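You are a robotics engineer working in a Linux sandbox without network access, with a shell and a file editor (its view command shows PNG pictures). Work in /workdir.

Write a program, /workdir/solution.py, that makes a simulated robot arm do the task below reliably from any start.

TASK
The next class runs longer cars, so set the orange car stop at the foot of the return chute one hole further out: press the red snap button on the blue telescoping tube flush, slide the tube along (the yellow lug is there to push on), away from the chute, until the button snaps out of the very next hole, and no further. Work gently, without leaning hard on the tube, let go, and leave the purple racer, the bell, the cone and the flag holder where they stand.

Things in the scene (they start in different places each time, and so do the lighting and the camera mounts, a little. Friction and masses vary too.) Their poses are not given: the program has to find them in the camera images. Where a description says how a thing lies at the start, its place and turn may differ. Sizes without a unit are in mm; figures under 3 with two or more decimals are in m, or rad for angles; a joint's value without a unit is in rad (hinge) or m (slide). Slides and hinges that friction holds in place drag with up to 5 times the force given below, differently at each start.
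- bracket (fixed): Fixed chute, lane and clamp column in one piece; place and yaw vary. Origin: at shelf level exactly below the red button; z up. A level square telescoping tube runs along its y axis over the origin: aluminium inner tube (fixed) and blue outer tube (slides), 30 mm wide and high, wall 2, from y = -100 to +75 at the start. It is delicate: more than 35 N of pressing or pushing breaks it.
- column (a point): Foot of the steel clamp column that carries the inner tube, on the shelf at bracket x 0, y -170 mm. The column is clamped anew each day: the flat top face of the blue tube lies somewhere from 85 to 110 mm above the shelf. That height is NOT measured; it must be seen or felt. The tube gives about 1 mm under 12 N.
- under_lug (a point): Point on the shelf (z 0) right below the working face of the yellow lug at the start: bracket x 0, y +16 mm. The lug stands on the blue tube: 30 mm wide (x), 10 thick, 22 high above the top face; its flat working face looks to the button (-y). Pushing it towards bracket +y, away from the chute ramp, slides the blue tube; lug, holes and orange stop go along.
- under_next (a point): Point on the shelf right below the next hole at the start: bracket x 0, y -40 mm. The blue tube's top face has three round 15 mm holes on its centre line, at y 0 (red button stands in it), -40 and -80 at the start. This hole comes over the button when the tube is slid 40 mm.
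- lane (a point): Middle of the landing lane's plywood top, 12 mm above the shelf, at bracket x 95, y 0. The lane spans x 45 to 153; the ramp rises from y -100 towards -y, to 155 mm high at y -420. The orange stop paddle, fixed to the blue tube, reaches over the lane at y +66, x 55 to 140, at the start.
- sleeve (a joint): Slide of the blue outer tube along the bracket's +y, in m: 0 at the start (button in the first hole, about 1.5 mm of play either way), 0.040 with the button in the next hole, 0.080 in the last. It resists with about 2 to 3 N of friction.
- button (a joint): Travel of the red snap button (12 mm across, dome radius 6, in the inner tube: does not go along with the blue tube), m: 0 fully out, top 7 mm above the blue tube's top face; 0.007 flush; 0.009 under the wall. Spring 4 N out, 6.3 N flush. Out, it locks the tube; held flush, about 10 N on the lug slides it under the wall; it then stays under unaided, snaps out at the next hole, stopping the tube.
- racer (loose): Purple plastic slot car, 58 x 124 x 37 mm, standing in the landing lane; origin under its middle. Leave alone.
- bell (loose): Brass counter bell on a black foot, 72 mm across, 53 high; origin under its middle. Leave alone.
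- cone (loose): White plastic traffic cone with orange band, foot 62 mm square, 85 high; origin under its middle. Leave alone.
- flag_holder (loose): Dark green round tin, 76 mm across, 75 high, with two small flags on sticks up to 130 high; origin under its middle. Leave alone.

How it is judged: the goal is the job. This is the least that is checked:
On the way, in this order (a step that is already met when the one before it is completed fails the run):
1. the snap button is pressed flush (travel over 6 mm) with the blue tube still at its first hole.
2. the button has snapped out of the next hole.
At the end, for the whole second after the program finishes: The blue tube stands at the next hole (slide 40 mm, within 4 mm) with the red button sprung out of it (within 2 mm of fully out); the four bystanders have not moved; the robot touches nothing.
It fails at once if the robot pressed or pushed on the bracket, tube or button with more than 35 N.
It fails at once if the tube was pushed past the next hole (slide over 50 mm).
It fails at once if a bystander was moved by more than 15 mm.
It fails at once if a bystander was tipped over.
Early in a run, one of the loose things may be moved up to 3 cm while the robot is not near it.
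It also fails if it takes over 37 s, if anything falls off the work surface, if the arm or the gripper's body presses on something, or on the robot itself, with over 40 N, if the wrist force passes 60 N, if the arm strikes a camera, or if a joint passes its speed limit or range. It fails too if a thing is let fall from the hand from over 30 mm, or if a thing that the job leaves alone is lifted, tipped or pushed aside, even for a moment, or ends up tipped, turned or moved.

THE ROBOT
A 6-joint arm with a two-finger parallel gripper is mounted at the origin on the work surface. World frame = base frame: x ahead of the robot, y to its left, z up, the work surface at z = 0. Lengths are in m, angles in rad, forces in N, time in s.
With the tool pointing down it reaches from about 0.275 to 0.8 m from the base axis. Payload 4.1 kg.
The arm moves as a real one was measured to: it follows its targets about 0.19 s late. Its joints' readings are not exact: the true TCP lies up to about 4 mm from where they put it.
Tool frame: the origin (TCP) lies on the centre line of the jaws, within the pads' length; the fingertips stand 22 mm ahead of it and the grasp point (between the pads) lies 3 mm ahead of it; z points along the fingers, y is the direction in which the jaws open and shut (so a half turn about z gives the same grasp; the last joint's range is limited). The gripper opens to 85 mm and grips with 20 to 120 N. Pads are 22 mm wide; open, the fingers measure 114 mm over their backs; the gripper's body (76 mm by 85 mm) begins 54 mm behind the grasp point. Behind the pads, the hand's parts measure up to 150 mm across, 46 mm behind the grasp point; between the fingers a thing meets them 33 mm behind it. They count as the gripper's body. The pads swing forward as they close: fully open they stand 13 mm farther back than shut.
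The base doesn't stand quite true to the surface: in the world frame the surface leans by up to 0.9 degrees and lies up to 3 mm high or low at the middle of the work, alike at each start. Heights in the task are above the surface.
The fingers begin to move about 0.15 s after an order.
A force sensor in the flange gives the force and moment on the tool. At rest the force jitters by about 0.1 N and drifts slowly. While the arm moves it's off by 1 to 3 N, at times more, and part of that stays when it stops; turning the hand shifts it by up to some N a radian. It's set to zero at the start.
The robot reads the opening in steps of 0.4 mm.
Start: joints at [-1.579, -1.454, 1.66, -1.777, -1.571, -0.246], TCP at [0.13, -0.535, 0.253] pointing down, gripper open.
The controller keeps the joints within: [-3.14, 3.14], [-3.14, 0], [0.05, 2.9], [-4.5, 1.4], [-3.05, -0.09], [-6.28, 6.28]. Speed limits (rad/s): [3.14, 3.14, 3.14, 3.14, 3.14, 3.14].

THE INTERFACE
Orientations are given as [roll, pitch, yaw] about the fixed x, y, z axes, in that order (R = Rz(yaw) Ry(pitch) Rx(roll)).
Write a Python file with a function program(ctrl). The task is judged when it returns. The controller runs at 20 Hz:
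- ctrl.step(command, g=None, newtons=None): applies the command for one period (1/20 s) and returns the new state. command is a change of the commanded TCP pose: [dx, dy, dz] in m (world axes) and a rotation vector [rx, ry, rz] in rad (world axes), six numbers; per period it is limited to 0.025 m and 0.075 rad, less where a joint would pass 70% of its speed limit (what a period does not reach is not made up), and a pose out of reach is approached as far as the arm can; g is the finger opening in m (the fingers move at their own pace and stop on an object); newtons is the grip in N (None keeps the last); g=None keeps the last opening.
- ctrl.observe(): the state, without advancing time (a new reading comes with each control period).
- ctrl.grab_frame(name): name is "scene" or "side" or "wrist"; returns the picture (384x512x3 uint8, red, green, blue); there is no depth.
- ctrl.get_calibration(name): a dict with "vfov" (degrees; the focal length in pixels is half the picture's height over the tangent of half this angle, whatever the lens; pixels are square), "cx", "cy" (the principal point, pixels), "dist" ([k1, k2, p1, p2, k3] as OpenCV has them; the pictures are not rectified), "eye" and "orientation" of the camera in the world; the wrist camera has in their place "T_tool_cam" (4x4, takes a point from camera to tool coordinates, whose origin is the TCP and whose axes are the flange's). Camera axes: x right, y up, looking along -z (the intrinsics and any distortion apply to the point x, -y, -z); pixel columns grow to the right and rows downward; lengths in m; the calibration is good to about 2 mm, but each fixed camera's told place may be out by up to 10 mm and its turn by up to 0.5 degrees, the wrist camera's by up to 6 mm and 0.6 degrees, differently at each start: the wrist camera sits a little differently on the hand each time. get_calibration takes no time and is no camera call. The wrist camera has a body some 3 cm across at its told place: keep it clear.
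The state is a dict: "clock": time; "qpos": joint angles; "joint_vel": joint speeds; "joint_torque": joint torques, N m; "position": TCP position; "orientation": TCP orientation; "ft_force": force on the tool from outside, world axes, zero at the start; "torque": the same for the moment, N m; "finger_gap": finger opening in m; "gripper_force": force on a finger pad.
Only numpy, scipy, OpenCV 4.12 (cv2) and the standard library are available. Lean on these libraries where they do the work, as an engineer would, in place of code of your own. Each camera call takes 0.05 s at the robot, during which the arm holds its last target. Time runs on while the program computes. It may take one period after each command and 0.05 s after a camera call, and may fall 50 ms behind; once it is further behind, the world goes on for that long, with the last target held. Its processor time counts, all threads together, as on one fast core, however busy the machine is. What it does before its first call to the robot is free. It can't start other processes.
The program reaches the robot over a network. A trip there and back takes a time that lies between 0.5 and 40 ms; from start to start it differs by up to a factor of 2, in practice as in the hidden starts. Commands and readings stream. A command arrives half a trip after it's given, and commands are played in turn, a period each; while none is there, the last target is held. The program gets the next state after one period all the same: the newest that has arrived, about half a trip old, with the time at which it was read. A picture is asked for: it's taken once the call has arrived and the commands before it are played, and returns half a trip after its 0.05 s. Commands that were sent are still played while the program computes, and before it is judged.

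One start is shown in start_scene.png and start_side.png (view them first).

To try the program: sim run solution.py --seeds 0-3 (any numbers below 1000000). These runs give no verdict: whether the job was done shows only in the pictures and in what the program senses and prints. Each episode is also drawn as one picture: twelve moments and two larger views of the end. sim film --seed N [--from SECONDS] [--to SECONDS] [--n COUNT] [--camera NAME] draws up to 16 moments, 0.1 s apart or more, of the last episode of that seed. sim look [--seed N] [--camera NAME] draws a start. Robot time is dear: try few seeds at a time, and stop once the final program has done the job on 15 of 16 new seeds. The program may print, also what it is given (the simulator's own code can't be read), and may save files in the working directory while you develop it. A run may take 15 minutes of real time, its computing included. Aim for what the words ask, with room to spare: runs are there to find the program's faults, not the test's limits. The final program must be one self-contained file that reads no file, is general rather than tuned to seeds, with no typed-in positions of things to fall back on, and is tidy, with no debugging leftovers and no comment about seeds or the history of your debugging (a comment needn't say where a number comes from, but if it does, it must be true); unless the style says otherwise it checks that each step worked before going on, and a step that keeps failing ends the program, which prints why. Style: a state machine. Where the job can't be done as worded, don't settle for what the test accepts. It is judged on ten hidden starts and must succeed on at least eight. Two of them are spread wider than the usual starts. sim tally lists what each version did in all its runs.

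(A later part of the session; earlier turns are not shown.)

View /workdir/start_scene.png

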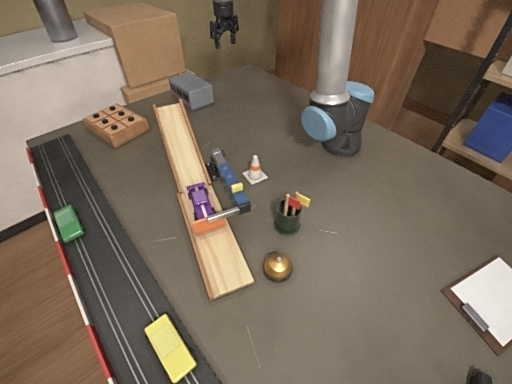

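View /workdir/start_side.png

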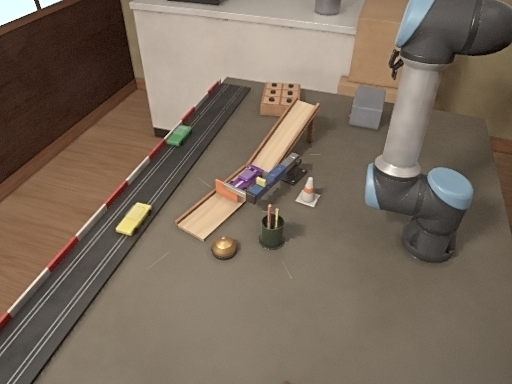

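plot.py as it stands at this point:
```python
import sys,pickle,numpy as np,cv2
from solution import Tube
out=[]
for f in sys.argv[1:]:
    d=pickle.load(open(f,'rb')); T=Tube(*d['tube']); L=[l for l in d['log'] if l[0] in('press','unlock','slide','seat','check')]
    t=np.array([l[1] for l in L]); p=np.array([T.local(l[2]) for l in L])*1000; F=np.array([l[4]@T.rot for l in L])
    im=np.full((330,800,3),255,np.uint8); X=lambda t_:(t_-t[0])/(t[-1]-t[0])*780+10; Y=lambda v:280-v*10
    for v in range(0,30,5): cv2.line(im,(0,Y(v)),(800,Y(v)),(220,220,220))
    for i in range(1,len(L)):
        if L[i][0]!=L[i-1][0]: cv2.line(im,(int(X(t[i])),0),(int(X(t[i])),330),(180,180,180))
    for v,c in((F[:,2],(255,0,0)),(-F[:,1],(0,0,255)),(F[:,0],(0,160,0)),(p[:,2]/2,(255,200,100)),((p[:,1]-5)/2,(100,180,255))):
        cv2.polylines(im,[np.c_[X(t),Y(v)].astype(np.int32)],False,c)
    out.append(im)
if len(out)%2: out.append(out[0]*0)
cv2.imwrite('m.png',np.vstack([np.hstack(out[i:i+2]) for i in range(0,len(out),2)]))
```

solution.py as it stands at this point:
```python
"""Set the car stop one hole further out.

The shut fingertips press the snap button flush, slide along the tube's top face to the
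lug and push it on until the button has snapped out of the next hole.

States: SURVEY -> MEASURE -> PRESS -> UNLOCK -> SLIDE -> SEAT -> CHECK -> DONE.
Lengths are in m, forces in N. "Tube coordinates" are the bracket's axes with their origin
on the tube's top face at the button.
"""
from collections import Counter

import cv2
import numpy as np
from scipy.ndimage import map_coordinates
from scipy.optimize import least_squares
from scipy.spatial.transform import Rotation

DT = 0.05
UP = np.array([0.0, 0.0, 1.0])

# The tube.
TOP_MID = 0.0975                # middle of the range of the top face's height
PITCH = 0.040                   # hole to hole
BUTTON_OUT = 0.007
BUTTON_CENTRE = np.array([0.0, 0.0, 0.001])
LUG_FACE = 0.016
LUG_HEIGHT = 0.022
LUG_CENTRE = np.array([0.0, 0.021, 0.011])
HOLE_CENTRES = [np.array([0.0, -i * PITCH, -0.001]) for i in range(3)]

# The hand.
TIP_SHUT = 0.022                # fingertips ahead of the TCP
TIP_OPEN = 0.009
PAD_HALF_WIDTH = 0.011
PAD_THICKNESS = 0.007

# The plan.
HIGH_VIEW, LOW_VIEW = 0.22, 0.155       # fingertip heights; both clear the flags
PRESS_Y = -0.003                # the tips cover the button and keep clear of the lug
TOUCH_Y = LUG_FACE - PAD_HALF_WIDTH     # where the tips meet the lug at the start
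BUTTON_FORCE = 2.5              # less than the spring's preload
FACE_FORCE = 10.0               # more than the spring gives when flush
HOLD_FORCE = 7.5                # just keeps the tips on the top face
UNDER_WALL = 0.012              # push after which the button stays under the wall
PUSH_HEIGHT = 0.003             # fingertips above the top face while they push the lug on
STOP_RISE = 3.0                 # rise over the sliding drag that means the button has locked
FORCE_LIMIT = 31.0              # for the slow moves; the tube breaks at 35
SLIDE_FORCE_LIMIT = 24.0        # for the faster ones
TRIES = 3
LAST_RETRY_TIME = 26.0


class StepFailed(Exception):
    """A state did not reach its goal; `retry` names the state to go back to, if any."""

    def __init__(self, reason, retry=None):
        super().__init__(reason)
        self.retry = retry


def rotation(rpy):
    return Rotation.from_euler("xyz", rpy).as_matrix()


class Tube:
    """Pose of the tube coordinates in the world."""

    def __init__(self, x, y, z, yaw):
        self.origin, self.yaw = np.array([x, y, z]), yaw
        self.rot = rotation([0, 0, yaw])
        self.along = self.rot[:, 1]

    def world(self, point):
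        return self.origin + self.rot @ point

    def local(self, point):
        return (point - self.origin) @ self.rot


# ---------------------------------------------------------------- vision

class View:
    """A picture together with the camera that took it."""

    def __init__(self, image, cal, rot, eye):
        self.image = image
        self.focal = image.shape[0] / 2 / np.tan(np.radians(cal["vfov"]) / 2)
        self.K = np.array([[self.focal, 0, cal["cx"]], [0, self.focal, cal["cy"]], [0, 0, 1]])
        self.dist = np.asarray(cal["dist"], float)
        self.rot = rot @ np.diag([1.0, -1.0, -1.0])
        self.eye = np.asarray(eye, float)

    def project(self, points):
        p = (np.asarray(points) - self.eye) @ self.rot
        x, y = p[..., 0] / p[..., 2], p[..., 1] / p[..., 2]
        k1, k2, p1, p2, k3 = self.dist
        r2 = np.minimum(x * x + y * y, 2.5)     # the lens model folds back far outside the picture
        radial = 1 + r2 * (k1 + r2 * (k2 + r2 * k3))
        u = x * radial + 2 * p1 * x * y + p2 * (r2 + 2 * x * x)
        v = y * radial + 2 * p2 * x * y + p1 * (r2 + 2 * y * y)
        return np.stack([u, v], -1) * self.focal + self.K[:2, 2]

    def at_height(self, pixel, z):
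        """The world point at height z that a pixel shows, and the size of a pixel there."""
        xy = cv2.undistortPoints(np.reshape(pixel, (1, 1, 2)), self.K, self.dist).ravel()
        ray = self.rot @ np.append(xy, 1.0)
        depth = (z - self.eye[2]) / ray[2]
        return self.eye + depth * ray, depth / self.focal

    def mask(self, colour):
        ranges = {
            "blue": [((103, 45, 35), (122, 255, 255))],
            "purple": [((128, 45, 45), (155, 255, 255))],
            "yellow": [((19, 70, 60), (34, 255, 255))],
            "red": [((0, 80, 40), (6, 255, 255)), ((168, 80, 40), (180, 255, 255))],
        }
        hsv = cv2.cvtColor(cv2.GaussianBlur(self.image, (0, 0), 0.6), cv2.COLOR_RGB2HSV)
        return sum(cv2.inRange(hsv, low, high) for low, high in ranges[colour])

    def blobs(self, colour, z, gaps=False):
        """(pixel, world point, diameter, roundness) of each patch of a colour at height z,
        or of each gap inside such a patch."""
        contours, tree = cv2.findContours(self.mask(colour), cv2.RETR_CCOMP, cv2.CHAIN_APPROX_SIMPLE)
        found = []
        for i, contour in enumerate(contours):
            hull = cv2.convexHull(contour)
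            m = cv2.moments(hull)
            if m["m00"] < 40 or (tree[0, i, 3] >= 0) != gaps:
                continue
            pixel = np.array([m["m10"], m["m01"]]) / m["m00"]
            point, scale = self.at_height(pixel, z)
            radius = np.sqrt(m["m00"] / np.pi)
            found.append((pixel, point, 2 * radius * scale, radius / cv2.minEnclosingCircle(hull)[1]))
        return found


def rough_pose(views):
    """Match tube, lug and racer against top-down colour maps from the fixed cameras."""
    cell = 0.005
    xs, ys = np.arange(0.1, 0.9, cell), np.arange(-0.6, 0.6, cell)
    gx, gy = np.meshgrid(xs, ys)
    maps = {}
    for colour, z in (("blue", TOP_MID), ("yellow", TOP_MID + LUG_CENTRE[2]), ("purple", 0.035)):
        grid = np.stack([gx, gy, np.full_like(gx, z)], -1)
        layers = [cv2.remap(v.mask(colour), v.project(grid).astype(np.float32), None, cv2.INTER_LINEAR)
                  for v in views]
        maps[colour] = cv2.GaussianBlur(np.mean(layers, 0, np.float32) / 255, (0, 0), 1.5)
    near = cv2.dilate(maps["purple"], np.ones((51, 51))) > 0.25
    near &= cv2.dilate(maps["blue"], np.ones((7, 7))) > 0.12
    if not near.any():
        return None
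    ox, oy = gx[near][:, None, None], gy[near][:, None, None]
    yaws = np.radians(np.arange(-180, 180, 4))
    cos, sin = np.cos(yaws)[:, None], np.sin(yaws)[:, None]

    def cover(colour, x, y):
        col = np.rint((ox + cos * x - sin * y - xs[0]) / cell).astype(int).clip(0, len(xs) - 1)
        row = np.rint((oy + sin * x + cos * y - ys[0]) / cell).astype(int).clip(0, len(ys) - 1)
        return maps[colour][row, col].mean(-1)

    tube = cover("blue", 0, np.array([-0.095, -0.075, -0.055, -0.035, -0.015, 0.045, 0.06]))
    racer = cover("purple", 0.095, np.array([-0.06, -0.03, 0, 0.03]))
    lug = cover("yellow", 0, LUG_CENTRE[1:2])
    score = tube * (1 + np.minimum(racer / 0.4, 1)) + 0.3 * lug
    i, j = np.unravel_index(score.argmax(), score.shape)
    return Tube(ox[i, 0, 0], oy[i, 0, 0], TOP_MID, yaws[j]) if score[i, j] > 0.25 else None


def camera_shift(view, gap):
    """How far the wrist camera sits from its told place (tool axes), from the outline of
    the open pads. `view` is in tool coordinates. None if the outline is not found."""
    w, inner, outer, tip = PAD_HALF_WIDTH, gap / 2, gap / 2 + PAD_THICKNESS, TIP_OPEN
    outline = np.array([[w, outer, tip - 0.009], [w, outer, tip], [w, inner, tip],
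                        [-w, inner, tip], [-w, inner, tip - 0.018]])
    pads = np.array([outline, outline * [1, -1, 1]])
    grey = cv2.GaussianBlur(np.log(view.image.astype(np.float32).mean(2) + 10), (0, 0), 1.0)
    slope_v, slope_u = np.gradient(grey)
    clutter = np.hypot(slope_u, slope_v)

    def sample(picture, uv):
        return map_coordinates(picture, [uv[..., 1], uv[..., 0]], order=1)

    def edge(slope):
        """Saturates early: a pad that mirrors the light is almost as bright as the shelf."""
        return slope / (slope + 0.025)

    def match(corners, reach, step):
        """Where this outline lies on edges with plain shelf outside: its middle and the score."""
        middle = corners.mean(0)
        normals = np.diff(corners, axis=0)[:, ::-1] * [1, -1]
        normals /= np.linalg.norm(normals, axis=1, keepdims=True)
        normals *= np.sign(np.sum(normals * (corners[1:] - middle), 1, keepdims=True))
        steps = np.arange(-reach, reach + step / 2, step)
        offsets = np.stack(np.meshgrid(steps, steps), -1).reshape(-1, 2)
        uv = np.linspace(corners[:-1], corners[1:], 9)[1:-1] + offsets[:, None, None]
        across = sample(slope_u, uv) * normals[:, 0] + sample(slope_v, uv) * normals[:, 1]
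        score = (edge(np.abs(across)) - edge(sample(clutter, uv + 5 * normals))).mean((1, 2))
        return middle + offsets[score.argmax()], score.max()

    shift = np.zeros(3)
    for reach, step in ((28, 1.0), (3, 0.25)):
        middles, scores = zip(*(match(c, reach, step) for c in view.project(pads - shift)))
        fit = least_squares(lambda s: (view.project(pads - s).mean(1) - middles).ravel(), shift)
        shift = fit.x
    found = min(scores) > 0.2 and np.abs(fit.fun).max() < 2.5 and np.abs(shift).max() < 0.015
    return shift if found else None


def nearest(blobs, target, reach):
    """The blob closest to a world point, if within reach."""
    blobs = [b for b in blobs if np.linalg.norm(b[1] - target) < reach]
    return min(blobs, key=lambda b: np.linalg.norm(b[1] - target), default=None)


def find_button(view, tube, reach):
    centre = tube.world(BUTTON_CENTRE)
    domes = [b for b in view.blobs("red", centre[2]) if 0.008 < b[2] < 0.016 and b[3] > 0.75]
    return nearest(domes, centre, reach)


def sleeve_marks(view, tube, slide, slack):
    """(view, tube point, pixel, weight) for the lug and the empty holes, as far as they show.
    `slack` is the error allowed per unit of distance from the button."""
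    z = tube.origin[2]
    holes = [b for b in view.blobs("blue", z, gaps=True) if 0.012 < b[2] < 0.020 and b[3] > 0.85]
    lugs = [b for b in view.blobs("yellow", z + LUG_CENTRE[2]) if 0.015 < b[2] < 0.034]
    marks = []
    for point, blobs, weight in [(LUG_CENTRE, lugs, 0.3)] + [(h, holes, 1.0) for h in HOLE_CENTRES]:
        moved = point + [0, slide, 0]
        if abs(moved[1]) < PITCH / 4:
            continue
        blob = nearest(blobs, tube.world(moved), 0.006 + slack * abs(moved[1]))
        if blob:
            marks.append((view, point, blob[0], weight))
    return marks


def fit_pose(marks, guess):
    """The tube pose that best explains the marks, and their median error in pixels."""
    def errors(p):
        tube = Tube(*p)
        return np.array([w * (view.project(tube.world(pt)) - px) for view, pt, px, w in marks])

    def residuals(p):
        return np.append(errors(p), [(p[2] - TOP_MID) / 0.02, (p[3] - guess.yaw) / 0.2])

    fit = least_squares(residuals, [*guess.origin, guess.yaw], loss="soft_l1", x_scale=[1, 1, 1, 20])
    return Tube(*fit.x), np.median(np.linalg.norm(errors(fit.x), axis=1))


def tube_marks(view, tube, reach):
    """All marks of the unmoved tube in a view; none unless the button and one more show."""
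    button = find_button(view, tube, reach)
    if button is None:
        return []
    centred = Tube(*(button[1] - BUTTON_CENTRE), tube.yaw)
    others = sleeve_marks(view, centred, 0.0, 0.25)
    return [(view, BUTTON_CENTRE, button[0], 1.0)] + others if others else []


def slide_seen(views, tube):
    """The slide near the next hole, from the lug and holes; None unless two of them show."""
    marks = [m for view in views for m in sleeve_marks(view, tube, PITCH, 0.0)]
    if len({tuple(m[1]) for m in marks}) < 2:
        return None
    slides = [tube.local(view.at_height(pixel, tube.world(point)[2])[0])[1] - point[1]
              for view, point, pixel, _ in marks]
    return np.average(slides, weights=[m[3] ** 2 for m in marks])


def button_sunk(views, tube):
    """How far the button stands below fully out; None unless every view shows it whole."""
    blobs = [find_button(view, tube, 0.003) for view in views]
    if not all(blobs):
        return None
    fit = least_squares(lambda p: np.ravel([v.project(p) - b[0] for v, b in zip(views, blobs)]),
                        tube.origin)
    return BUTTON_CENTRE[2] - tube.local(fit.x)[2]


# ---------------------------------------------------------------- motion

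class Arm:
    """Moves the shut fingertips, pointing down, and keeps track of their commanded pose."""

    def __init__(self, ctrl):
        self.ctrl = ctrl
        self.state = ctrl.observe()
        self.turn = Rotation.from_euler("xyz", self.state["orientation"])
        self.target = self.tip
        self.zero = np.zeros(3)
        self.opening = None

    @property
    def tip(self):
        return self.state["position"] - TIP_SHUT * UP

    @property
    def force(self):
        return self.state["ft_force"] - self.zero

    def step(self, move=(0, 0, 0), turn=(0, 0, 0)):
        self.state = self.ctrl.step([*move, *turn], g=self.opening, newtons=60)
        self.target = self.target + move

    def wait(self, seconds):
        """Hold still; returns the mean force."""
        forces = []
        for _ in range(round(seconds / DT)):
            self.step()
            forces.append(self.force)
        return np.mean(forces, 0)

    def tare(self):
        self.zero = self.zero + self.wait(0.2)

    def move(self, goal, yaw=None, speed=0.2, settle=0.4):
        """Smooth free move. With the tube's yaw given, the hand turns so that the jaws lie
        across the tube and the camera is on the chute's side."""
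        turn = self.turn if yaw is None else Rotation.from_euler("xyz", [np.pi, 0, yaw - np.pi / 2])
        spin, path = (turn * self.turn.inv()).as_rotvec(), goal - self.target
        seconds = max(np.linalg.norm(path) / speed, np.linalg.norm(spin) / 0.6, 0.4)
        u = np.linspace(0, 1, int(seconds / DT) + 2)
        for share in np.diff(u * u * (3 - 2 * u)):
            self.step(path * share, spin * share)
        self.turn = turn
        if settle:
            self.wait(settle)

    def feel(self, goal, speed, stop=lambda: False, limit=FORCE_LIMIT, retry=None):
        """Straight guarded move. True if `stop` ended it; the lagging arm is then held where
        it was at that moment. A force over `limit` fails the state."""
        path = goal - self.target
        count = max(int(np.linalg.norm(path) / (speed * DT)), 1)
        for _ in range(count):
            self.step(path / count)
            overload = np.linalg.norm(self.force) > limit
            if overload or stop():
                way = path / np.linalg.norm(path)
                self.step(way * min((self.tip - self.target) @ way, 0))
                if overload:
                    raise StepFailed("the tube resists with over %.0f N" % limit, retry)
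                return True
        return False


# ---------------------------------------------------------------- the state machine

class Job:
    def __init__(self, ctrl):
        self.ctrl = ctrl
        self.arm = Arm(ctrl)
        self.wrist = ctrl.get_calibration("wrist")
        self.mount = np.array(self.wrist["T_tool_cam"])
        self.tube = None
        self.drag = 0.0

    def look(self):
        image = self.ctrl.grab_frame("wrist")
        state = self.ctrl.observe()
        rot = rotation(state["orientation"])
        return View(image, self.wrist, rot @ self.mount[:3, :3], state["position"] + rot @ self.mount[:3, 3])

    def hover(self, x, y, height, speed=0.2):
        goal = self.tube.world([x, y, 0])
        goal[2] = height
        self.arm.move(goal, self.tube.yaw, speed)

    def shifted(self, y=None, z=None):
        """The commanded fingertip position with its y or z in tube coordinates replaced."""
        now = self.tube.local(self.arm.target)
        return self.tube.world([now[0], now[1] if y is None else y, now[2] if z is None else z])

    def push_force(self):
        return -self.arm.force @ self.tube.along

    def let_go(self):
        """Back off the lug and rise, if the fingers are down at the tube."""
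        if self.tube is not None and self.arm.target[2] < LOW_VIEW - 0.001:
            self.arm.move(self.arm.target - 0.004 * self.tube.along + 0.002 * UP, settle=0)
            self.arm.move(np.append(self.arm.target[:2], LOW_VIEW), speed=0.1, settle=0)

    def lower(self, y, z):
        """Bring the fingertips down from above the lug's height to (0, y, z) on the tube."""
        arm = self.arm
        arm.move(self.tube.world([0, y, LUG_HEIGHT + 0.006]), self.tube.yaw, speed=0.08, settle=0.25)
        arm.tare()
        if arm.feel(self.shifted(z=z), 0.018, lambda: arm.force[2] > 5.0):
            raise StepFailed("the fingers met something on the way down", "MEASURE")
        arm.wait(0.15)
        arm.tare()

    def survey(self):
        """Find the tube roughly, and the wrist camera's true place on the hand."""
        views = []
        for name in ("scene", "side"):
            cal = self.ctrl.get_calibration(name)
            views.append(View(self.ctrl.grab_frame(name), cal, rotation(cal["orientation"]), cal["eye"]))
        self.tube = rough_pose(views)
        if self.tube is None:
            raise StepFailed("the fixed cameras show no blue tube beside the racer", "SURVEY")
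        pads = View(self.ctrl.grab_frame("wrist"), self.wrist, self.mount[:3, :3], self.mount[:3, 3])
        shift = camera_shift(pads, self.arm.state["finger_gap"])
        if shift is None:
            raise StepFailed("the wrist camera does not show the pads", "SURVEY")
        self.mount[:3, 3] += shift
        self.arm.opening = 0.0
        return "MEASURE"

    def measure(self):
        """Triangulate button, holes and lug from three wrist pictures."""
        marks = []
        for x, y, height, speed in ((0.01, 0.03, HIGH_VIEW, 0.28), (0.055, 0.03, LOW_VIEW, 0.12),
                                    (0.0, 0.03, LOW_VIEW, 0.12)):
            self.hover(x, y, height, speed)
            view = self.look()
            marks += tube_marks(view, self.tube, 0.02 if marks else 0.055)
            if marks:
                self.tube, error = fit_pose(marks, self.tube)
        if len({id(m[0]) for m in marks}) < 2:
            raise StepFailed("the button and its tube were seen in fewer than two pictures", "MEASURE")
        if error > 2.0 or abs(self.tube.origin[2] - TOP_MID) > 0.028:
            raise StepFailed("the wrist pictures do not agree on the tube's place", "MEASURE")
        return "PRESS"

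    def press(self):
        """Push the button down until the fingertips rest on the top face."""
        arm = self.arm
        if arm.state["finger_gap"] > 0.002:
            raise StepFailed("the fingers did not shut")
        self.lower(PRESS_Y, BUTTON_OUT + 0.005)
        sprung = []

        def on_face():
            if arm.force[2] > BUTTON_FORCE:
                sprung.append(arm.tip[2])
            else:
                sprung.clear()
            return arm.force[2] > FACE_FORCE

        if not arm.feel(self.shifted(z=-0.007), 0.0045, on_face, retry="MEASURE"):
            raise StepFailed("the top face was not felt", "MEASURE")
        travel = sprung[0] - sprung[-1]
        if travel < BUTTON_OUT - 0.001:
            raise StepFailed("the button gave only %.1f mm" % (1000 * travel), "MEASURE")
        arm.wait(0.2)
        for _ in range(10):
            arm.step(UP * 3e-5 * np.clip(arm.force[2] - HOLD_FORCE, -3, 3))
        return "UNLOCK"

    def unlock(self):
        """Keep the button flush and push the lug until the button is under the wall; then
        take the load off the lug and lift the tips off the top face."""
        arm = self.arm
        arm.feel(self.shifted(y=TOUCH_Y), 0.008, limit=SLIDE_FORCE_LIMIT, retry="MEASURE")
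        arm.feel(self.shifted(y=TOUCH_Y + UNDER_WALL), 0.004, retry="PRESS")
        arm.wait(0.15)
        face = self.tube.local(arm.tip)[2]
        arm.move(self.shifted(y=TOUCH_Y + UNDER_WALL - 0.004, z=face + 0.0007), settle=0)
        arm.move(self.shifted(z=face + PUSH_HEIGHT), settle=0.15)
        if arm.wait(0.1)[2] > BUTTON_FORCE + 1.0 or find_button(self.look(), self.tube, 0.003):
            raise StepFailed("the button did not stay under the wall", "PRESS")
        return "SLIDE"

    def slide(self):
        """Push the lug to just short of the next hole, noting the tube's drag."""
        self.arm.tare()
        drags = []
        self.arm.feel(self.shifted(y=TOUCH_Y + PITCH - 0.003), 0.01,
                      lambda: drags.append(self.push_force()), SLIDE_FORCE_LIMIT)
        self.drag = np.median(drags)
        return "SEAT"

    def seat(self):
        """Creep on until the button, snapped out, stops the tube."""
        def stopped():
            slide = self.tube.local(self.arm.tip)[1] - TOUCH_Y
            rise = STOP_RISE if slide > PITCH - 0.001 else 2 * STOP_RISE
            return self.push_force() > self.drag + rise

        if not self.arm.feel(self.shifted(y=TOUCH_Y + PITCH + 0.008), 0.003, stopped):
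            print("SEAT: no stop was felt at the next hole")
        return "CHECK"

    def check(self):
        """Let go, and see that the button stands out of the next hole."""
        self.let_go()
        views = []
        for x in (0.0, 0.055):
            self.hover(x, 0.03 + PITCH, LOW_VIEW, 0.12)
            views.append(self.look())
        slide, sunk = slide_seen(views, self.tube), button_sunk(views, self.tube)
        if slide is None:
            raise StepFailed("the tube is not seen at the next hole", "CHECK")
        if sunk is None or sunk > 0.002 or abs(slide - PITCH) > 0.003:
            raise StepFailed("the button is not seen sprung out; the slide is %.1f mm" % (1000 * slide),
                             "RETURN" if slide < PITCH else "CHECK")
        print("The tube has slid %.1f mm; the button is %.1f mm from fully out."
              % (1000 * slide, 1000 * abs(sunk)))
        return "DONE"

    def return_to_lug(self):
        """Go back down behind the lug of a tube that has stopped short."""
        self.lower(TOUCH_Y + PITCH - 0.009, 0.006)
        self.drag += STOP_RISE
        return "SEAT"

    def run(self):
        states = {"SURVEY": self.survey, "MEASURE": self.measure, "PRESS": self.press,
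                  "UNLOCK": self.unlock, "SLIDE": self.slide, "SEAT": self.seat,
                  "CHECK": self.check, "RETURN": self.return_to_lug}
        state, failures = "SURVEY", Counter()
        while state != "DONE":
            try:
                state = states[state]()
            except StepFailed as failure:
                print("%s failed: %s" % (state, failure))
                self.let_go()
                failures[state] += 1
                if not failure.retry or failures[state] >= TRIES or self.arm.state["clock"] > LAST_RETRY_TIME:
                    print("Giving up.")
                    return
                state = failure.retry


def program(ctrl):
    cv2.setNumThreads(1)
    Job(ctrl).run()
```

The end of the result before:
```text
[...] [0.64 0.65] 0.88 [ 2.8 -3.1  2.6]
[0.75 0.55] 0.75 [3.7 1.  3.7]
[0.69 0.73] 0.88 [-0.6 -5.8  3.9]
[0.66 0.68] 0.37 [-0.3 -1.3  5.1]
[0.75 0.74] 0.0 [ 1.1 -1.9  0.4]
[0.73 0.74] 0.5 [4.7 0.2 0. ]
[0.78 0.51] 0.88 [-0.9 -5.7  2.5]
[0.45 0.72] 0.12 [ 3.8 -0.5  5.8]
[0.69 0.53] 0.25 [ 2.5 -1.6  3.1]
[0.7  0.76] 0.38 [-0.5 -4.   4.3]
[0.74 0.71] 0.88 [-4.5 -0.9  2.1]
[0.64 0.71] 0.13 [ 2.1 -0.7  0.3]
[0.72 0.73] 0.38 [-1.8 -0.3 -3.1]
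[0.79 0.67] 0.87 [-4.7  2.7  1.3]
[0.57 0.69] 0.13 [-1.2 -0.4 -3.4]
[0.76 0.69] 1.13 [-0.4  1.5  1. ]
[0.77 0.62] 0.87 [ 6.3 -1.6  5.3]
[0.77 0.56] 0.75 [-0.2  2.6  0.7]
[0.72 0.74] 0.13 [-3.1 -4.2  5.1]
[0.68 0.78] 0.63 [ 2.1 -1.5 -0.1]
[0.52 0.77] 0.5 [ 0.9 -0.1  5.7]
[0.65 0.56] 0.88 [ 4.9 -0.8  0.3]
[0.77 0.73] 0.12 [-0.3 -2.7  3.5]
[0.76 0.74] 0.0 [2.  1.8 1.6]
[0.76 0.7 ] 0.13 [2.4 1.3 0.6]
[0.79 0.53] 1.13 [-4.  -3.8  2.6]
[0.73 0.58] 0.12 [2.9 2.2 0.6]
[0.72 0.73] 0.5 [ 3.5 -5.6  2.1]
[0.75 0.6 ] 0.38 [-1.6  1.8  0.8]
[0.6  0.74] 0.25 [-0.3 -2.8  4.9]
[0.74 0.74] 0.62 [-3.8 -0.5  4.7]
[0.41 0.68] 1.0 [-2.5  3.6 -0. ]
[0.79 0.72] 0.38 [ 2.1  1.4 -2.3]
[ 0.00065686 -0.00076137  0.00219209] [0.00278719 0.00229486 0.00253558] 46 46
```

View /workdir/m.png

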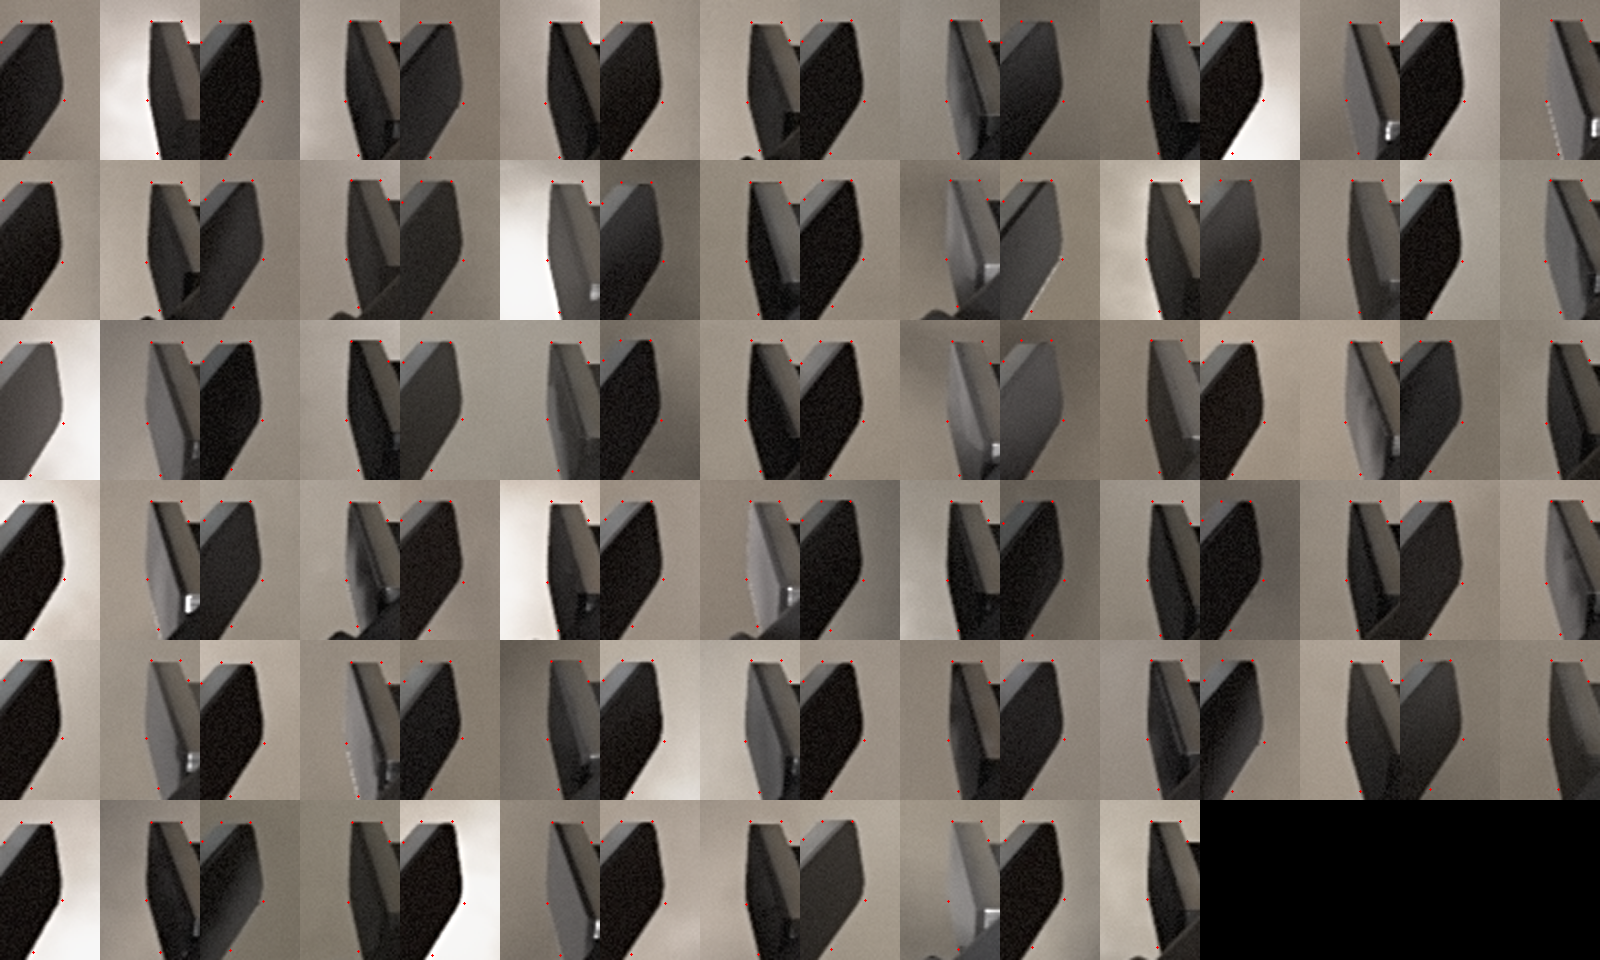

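```bash
cd /workdir; python3 - <<'E'
s=open('solution.py').read()
def between(a,b,new):
    global s
    i=s.index(a); j=s.index(b,i); s=s[:i]+new+s[j:]
def rep(a,b):
    global s
    assert s.count(a)==1,a
    s=s.replace(a,b)
rep("min(scores) > 0.2 and np.abs(fit.fun).max() < 2.5 and np.abs(shift).max() < 0.015","min(scores) > 0.2 and np.abs(fit.fun).max() < 2.5 and np.abs(shift).max() < 0.012")
rep('''def slide_seen(views, tube):
    """The slide near the next hole, from the lug and holes; None unless two of them show."""
    marks = [m for view in views for m in sleeve_marks(view, tube, PITCH, 0.0)]''','''def slide_seen(views, tube, expected):
    """The slide, from the lug and holes; None unless two of them show near where expected."""
    marks = [m for view in views for m in sleeve_marks(view, tube, expected, 0.0)]''')
rep("slide_seen(views, self.tube), b","slide_seen(views, self.tube, PITCH), b")
rep('''        if shift is None:
''','''        if shift is None:
            self.arm.move(self.arm.target + [0.04, 0.04, 0])    # for another background
''')
between("    def lower(","    def survey",'''    def lower(self, y, z, stop):
        """Bring the fingertips down from above the lug's height to (0, y, z) on the tube."""
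        self.arm.move(self.tube.world([0, y, LUG_HEIGHT + 0.007]), self.tube.yaw, speed=0.08, settle=0.25)
        self.arm.tare()
        return self.arm.feel(self.shifted(z=z), 0.016, stop, SLIDE_FORCE_LIMIT, "MEASURE")

''')
rep("        self.lower(PRESS_Y, BUTTON_OUT + 0.005)\n","")
rep('''        if not arm.feel(self.shifted(z=-0.007), 0.0045, on_face, retry="MEASURE"):
''','''        if not (self.lower(PRESS_Y, BUTTON_OUT + 0.005, on_face)
                or arm.feel(self.shifted(z=-0.007), 0.0045, on_face, retry="MEASURE")):
''')
rep("""if travel < BUTTON_OUT - 0.001:
            raise StepFailed("the button gave only %.1f mm" % (1000 * travel), "MEASURE")""",
"""if travel < BUTTON_OUT - 0.001:
            raise StepFailed("what the fingers pressed gave only %.1f mm" % (1000 * travel), "MEASURE")""")
between("    def slide(self)","    def check(",'''    def slide(self):
        """Push the lug most of the way, noting the tube's drag, and see how much is left."""
        arm = self.arm
        arm.tare()
        drags = []
        arm.feel(self.shifted(y=TOUCH_Y + SIGHTING), 0.01,
                 lambda: drags.append(self.push_force()), SLIDE_FORCE_LIMIT)
        self.drag = np.median(drags[len(drags) // 2:])
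        arm.wait(0.35)
        slide = slide_seen([self.look()], self.tube, self.slide_felt())
        if slide is None:
            print("SLIDE: the holes do not show; going on by feel")
        self.last_push = TOUCH_Y + (BY_FEEL if slide is None else SIGHTING + PITCH - slide)
        arm.feel(self.shifted(y=TOUCH_Y + PITCH - 0.003), 0.01, limit=SLIDE_FORCE_LIMIT)
        return "SEAT"

    def seat(self):
        """Creep on until the hole is over the button, or the button stops the tube."""
        def stopped():
            rise = STOP_RISE if self.slide_felt() > PITCH - 0.001 else 2 * STOP_RISE
            return self.push_force() > self.drag + rise

        if not self.arm.feel(self.shifted(y=self.last_push), 0.003, stopped):
            self.arm.wait(0.3)
        return "CHECK"

''')
rep('''        self.lower(TOUCH_Y + PITCH - 0.009, 0.006)
        self.drag += STOP_RISE
''','''        if self.lower(TOUCH_Y + PITCH - 0.009, 0.007, lambda: self.arm.force[2] > 5.0):
            raise StepFailed("the fingers met something on the way down")
        self.last_push = TOUCH_Y + BY_FEEL
''')
rep('''    def push_force(''','''    def slide_felt(self):
        return self.tube.local(self.arm.tip)[1] - TOUCH_Y

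    def push_force(''')
rep("        self.drag = 0.0\n","        self.drag = None\n        self.last_push = None\n")
rep("STOP_RISE = 3.0 ","""SIGHTING = 0.027                # push at which the camera measures the slide
BY_FEEL = PITCH + 0.008         # longest push if only the button's stop can end it
STOP_RISE = 3.0 """)
rep("LAST_RETRY_TIME = 26.0","LAST_RETRY_TIME = 29.0")
open('solution.py','w').write(s)
E
mv data/r_* old; cat solution.py devtail.py > dev.py; sim run dev.py --seeds 0-3; python3 plot.py data/r_*
```

View /workdir/m.png

```text
seed 0: ran (25.7 s, 0.1 s of it while the program computed)
  peaks (forces smoothed over 0.04 s; joint_speed as a share of its limit): {'wrist_N': 20.07, 'joint_speed': 0.34}
  printed:
      survey t=0.0 tip [-507.6 -462.5  133.8] F [0. 0. 0.] tube [490.   50.   97.5] 0.279 shift [ 3.5 -2.5  5.3]
      measure t=5.4 tip [ 0.6 29.8 49.6] F [-0.7  0.6  0.1] tube [498.1  52.3 105.4] 0.294 
      press t=11.0 tip [ 0.1 -3.   1.2] F [-2.4  0.7  7.1]  
      unlock t=16.2 tip [ 0.  13.   4.3] F [-0.3  0.2 -0.2]  
      slide t=19.7 tip [ 0.1 39.5  4.5] F [ 1.6 -6.1 -0.7]  
      seat t=21.6 tip [-0.  46.4  4.4] F [ 0.4 -4.  -0.3]  
    The tube has slid 40.1 mm; the button is 0.9 mm from fully out.
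      check t=24.3 tip [54.6 70.  49.5] F [ 0.1 -1.2  0.6]  
    /workdir/data/r_1799220712327.pkl
seed 1: ran (26.46 s)
  peaks (forces smoothed over 0.04 s; joint_speed as a share of its limit): {'wrist_N': 15.96, 'joint_speed': 0.37}
  printed:
      survey t=0.0 tip [-416.8 -640.1  133.8] F [0. 0. 0.] tube [590.   75.   97.5] -0.070 shift [3.  3.6 3.5]
      measure t=5.5 tip [ 0.5 29.9 59.8] F [-0.7 -0.4  0.6] tube [591.9  66.9  95.2] -0.091 
      press t=11.6 tip [ 0.1 -3.  -0.2] F [-2.4 -0.3  7. ]  
      unlock t=16.8 tip [-0.  13.   2.8] F [-1.  -0.1  0.3]  
      slide t=20.3 tip [ 0.2 39.4  2.9] F [ 1.7 -5.8 -0.3]  
      seat t=22.3 tip [ 0.  46.9  2.9] F [ 0.7 -3.5  0.4]  
    The tube has slid 40.4 mm; the button is 1.4 mm from fully out.
      check t=25.1 tip [54.7 70.  59.7] F [1.3 0.  0. ]  
    /workdir/data/r_1799220715884.pkl
seed 2: ran (26.0 s)
  peaks (forces smoothed over 0.04 s; joint_speed as a share of its limit): {'wrist_N': 18.4, 'joint_speed': 0.37}
  printed:
      survey t=0.0 tip [-382.9 -622.7  133.8] F [0. 0. 0.] tube [555.   60.   97.5] -0.070 shift [ 4.6 -1.6  2.9]
      measure t=5.5 tip [ 0.4 29.9 54.5] F [-0.3 -0.9  0.2] tube [552.1  49.  100.6] -0.141 
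      press t=11.1 tip [ 0.1 -3.   1.2] F [-2.9 -0.1  7.4]  
      unlock t=16.4 tip [ 0.  13.   4.2] F [-0.4  0.7  0.3]  
      slide t=19.9 tip [ 0.1 39.4  4.3] F [-0.6 -7.2  0.2]  
      seat t=21.9 tip [ 0.  46.5  4.2] F [-0.8 -6.   0.7]  
    The tube has slid 40.5 mm; the button is 0.7 mm from fully out.
      check t=24.6 tip [54.7 70.  54.4] F [-0.  -0.6  0.5]  
    /workdir/data/r_1799220715231.pkl
seed 3: ran (26.07 s, 0.07 s of it while the program computed)
  peaks (forces smoothed over 0.04 s; joint_speed as a share of its limit): {'wrist_N': 16.54, 'joint_speed': 0.38}
  printed:
      survey t=0.0 tip [-297.7 -551.6  133.8] F [0. 0. 0.] tube [465.   -5.   97.5] -0.070 shift [ 0.1 -0.5  5.4]
      measure t=5.2 tip [ 0.7 30.  66.7] F [ 0.7 -1.  -1.2] tube [465.3 -15.6  88.3] -0.080 
      press t=11.1 tip [ 0.1 -3.  -0.1] F [-3.2  0.3  7.3]  
      unlock t=16.3 tip [ 0. 13.  3.] F [-0.2 -0.7 -0.3]  
      slide t=19.8 tip [ 0.1 39.5  3.1] F [ 0.9 -5.7 -0.1]  
      seat t=21.8 tip [ 0.  46.7  3.1] F [-0.1 -3.8  0. ]  
    The tube has slid 40.4 mm; the button is 1.9 mm from fully out.
      check t=24.7 tip [54.6 70.  66.7] F [ 0.1  0.1 -0.1]  
    /workdir/data/r_1799220711960.pkl
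seed 0 drawn, picture: /workdir/pics/film_16_0.png
seed 1 drawn, picture: /workdir/pics/film_16_1.png
seed 2 drawn, picture: /workdir/pics/film_16_2.png
seed 3 drawn, picture: /workdir/pics/film_16_3.png
4 run
```

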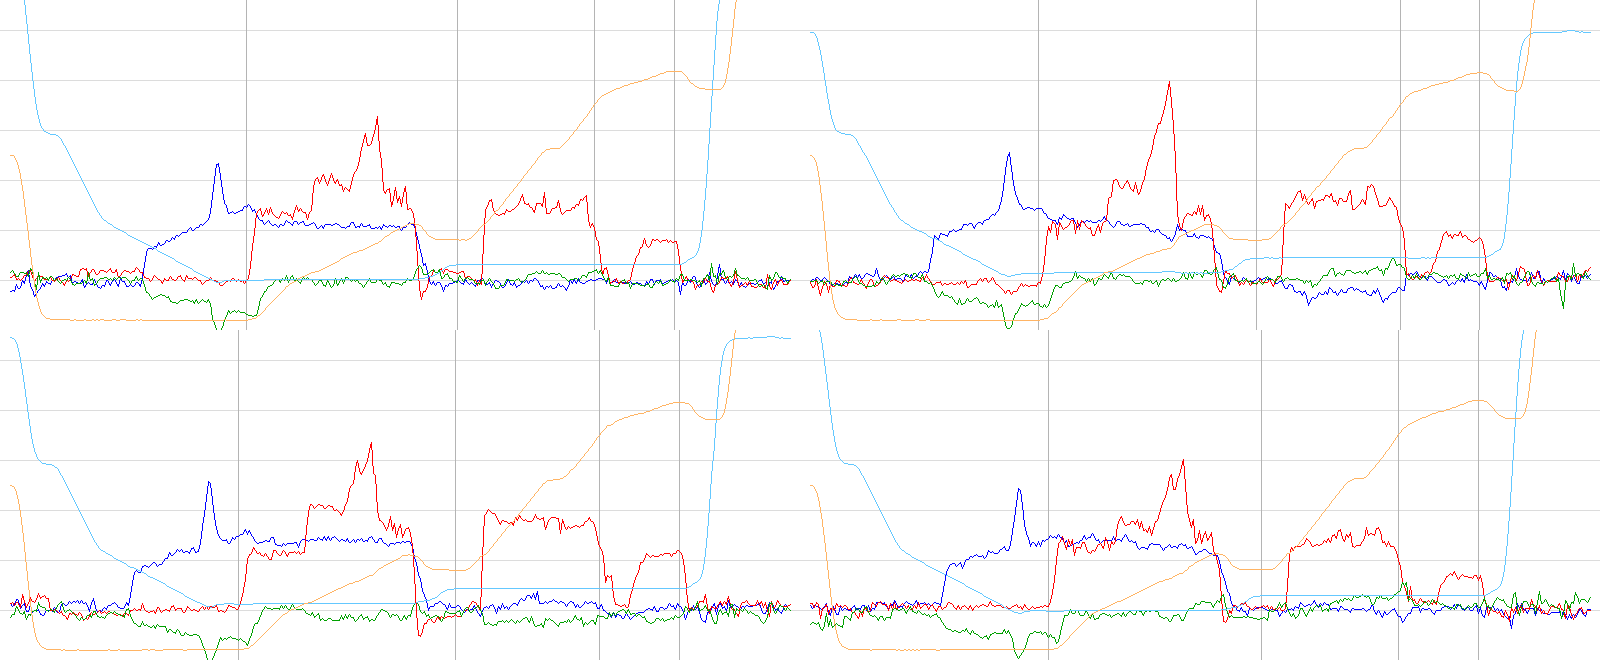

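```bash
cd /workdir; cat > btn.py <<'E'
from solution import *
import pickle,glob,sys
rows=[]
for f in sorted(glob.glob('data/r_*')):
  d=pickle.load(open(f,'rb')); T=Tube(*d['tube']); M=d['mount']; V={}
  for n,im,cal,s,st in d['frames']:
    if n=='wrist':
      R=rotation(s['orientation']); V.setdefault(st,[]).append(View(im,cal,R@M[:3,:3],s['position']+R@M[:3,3]))
  if 'check' not in V: continue
  vs=V['measure'][-2:]+V['check'][-2:]
  a,b=button_sunk(vs[:2],T),button_sunk(vs[2:],T)
  print(a and round(a*1000,2),b and round(b*1000,2),[(lambda b:b and np.round(T.local(b[1])[:2]*1000,1).tolist()+[round(b[2]*1000,1),round(float(b[3]),2)])(find_button(v,T,.003)) for v in vs])
  r=[]
  for v in vs:
    u,w=np.rint(v.project(T.origin)).astype(int); r.append(cv2.resize(v.image[w-20:w+20,u-20:u+20,::-1],None,fx=5,fy=5,interpolation=cv2.INTER_CUBIC))
  rows.append(np.hstack(r))
if len(rows)%2: rows.append(rows[0]*0)
cv2.imwrite('m.png',np.vstack([np.hstack(rows[i:i+2]) for i in range(0,len(rows),2)]))
E
python3 btn.py
```

View /workdir/m.png

```text
2.22 1.94 [[0.4, 0.1, np.float64(12.1), 0.96], [-0.2, 0.4, np.float64(12.1), 0.94], [0.2, 0.4, np.float64(11.9), 0.94], [0.7, -0.2, np.float64(12.0), 0.94]]
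0.9 0.9 [[-0.0, -0.1, np.float64(11.9), 0.94], [-0.3, 0.2, np.float64(11.9), 0.95], [0.0, 0.1, np.float64(11.9), 0.94], [0.3, -0.1, np.float64(11.9), 0.94]]
0.51 0.75 [[0.1, -0.1, np.float64(12.0), 0.93], [-0.1, 0.2, np.float64(12.3), 0.94], [0.1, -0.2, np.float64(12.0), 0.95], [0.3, 0.2, np.float64(12.3), 0.93]]
1.84 1.41 [[-0.1, -0.0, np.float64(11.0), 0.94], [-0.6, 0.2, np.float64(11.9), 0.96], [-0.1, 0.5, np.float64(11.9), 0.94], [0.2, -0.0, np.float64(11.5), 0.95]]
```

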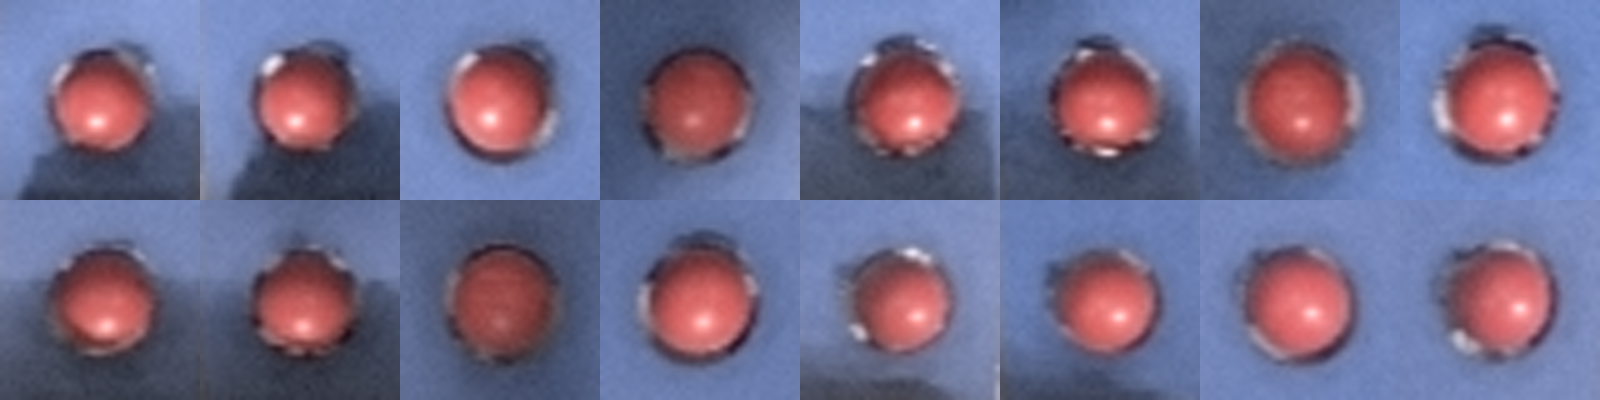

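```bash
cd /workdir; python3 - <<'E'
s=open('solution.py').read()
def between(a,b,new):
    global s
    i=s.index(a); j=s.index(b,i); s=s[:i]+new+s[j:]
def rep(a,b):
    global s
    assert s.count(a)==1,a
    s=s.replace(a,b)
rep("sleeve_marks(view, tube, expected, 0.0)","sleeve_marks(view, tube, expected, 0.15)")
rep('''def button_sunk(views, tube):
    """How far the button stands below fully out; None unless every view shows it whole."""''','''def button_height(views, tube):
    """Height of the dome's centre over the top face; None unless every view shows it whole."""''')
rep("return BUTTON_CENTRE[2] - tube.local(fit.x)[2]","return tube.local(fit.x)[2]")
rep("        marks = []\n        for x, y, height","        views, marks = [], []\n        for x, y, height")
rep("""            view = self.look()
            marks += tube_marks(view, self.tube,""","""            views.append(self.look())
            marks += tube_marks(views[-1], self.tube,""")
rep('''        return "PRESS"
''','''        self.sprung_height = button_height(views[1:], self.tube) or BUTTON_CENTRE[2]
        return "PRESS"
''')
rep('''settle=0.15)
        if arm.wait(0.1)[2] > BUTTON_FORCE + 1.0 or find_button(self.look(), self.tube, 0.003):
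            raise StepFailed("the button did not stay under the wall", "PRESS")''','''settle=0.25)
        slide = slide_seen([self.look()], self.tube, UNDER_WALL - 0.002)
        if slide is not None and slide < 0.005:
            raise StepFailed("the tube has not slid over the button", "PRESS")''')
between("        slide, sunk =","    def run(",'''        self.slid, height = slide_seen(views, self.tube, PITCH), button_height(views, self.tube)
        if self.slid is None:
            raise StepFailed("the tube is not seen near the next hole", "CHECK")
        if height is None or height < self.sprung_height - 0.0015 or abs(self.slid - PITCH) > 0.003:
            raise StepFailed("the button is not seen sprung out; the slide is %.1f mm" % (1000 * self.slid),
                             "RETURN" if self.slid < PITCH - 0.0005 else "CHECK")
        print("Done: the tube has slid %.1f mm and the button stands out again (%+.1f mm against the start)."
              % (1000 * self.slid, 1000 * (height - self.sprung_height)))
        return "DONE"

    def return_to_lug(self):
        """Go back down behind the lug of a tube that has stopped short."""
        if self.lower(TOUCH_Y + self.slid - 0.004, 0.007, lambda: self.arm.force[2] > 5.0):
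            raise StepFailed("the fingers met something on the way down")
        self.last_push = TOUCH_Y + BY_FEEL
        return "SEAT"

''')
rep("        self.drag = None\n        self.last_push = None\n","""        self.sprung_height = None   # the button as the camera saw it before it was pressed
        self.drag = None            # force that keeps the tube sliding
        self.last_push = None       # fingertip y at which the push ends
        self.slid = None            # the slide as last checked
""")
rep("LAST_RETRY_TIME = 29.0","LAST_RETRY_TIME = 27.0")
rep("-> CHECK -> DONE.\n","-> CHECK -> DONE;\nRETURN leads back to SEAT if the tube has stopped short.\n")
open('solution.py','w').write(s)
E
mv data/r_* old
cat solution.py devtail.py | sed 's/slide = slide_seen(\[self.look()\], self.tube, self.slide_felt())/slide = None/' > devA.py
cat solution.py devtail.py | sed 's/SIGHTING + PITCH - slide)/SIGHTING + PITCH - slide - 0.008)/; s/TOUCH_Y + PITCH - 0.003), 0.01/TOUCH_Y + PITCH - 0.009), 0.01/' > devB.py
sim run devA.py --seeds 8; sim run devB.py --seeds 7; python3 plot.py data/r_*
```

View /workdir/m.png

```text
seed 8: ran (26.48 s)
  peaks (forces smoothed over 0.04 s; joint_speed as a share of its limit): {'wrist_N': 15.16, 'joint_speed': 0.38}
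  printed:
      survey t=0.0 tip [-345.4 -564.5  133.8] F [0. 0. 0.] tube [475.   30.   97.5] 0.000 shift [2.1 1.7 3.4]
      measure t=5.2 tip [ 0.3 30.1 47.7] F [-0.3  1.1  0.3] tube [475.9  50.9 107.3] 0.041 
      press t=10.9 tip [ 0.1 -3.   0.4] F [-2.5  0.9  7.3]  
      unlock t=16.2 tip [ 0.  13.   3.5] F [ 0.3  0.2 -0.6]  
    SLIDE: the holes do not show; going on by feel
      slide t=19.7 tip [ 0.1 39.7  3.6] F [-0.1 -3.2  0.7]  
      seat t=22.4 tip [ 0.  48.8  3.6] F [-1.5 -9.   0.5]  
    Done: the tube has slid 42.1 mm and the button stands out again (+1.4 mm against the start).
      check t=25.1 tip [54.6 70.  47.6] F [0.1 0.6 0.2]  
    /workdir/data/r_1799220796211.pkl
seed 8 drawn, picture: /workdir/pics/film_17_8.png
1 run
seed 7: ran (35.77 s, 0.05 s of it while the program computed)
  peaks (forces smoothed over 0.04 s; joint_speed as a share of its limit): {'wrist_N': 14.93, 'joint_speed': 0.33}
  printed:
      survey t=0.0 tip [-566.6 -450.8  133.8] F [0. 0. 0.] tube [550.   55.   97.5] 0.279 shift [0.7 0.9 4.4]
      measure t=5.4 tip [ 0.3 29.9 62.1] F [ 0.2 -0.2 -0. ] tube [550.6  47.   93. ] 0.155 
      press t=11.2 tip [ 0.1 -3.   1.2] F [-3.   1.   7.5]  
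      unlock t=16.4 tip [-0.  13.   4.3] F [-0.1 -0.  -1.6]  
      slide t=19.3 tip [ 0.1 33.6  4.4] F [ 0.8 -6.5 -0.4]  
      seat t=20.4 tip [ 0.1 38.3  4.4] F [ 1.4 -3.5 -1. ]  
    CHECK failed: the button is not seen sprung out; the slide is 32.3 mm
      seat t=31.6 tip [ 0.  48.2  7.1] F [ -0.2 -10.5  -1. ]  
    Done: the tube has slid 41.5 mm and the button stands out again (-0.4 mm against the start).
      check t=34.4 tip [54.6 70.  62. ] F [-0.3  0.4 -0.3]  
    /workdir/data/r_1799220845912.pkl
seed 7 drawn, picture: /workdir/pics/film_18_7.png
1 run
```

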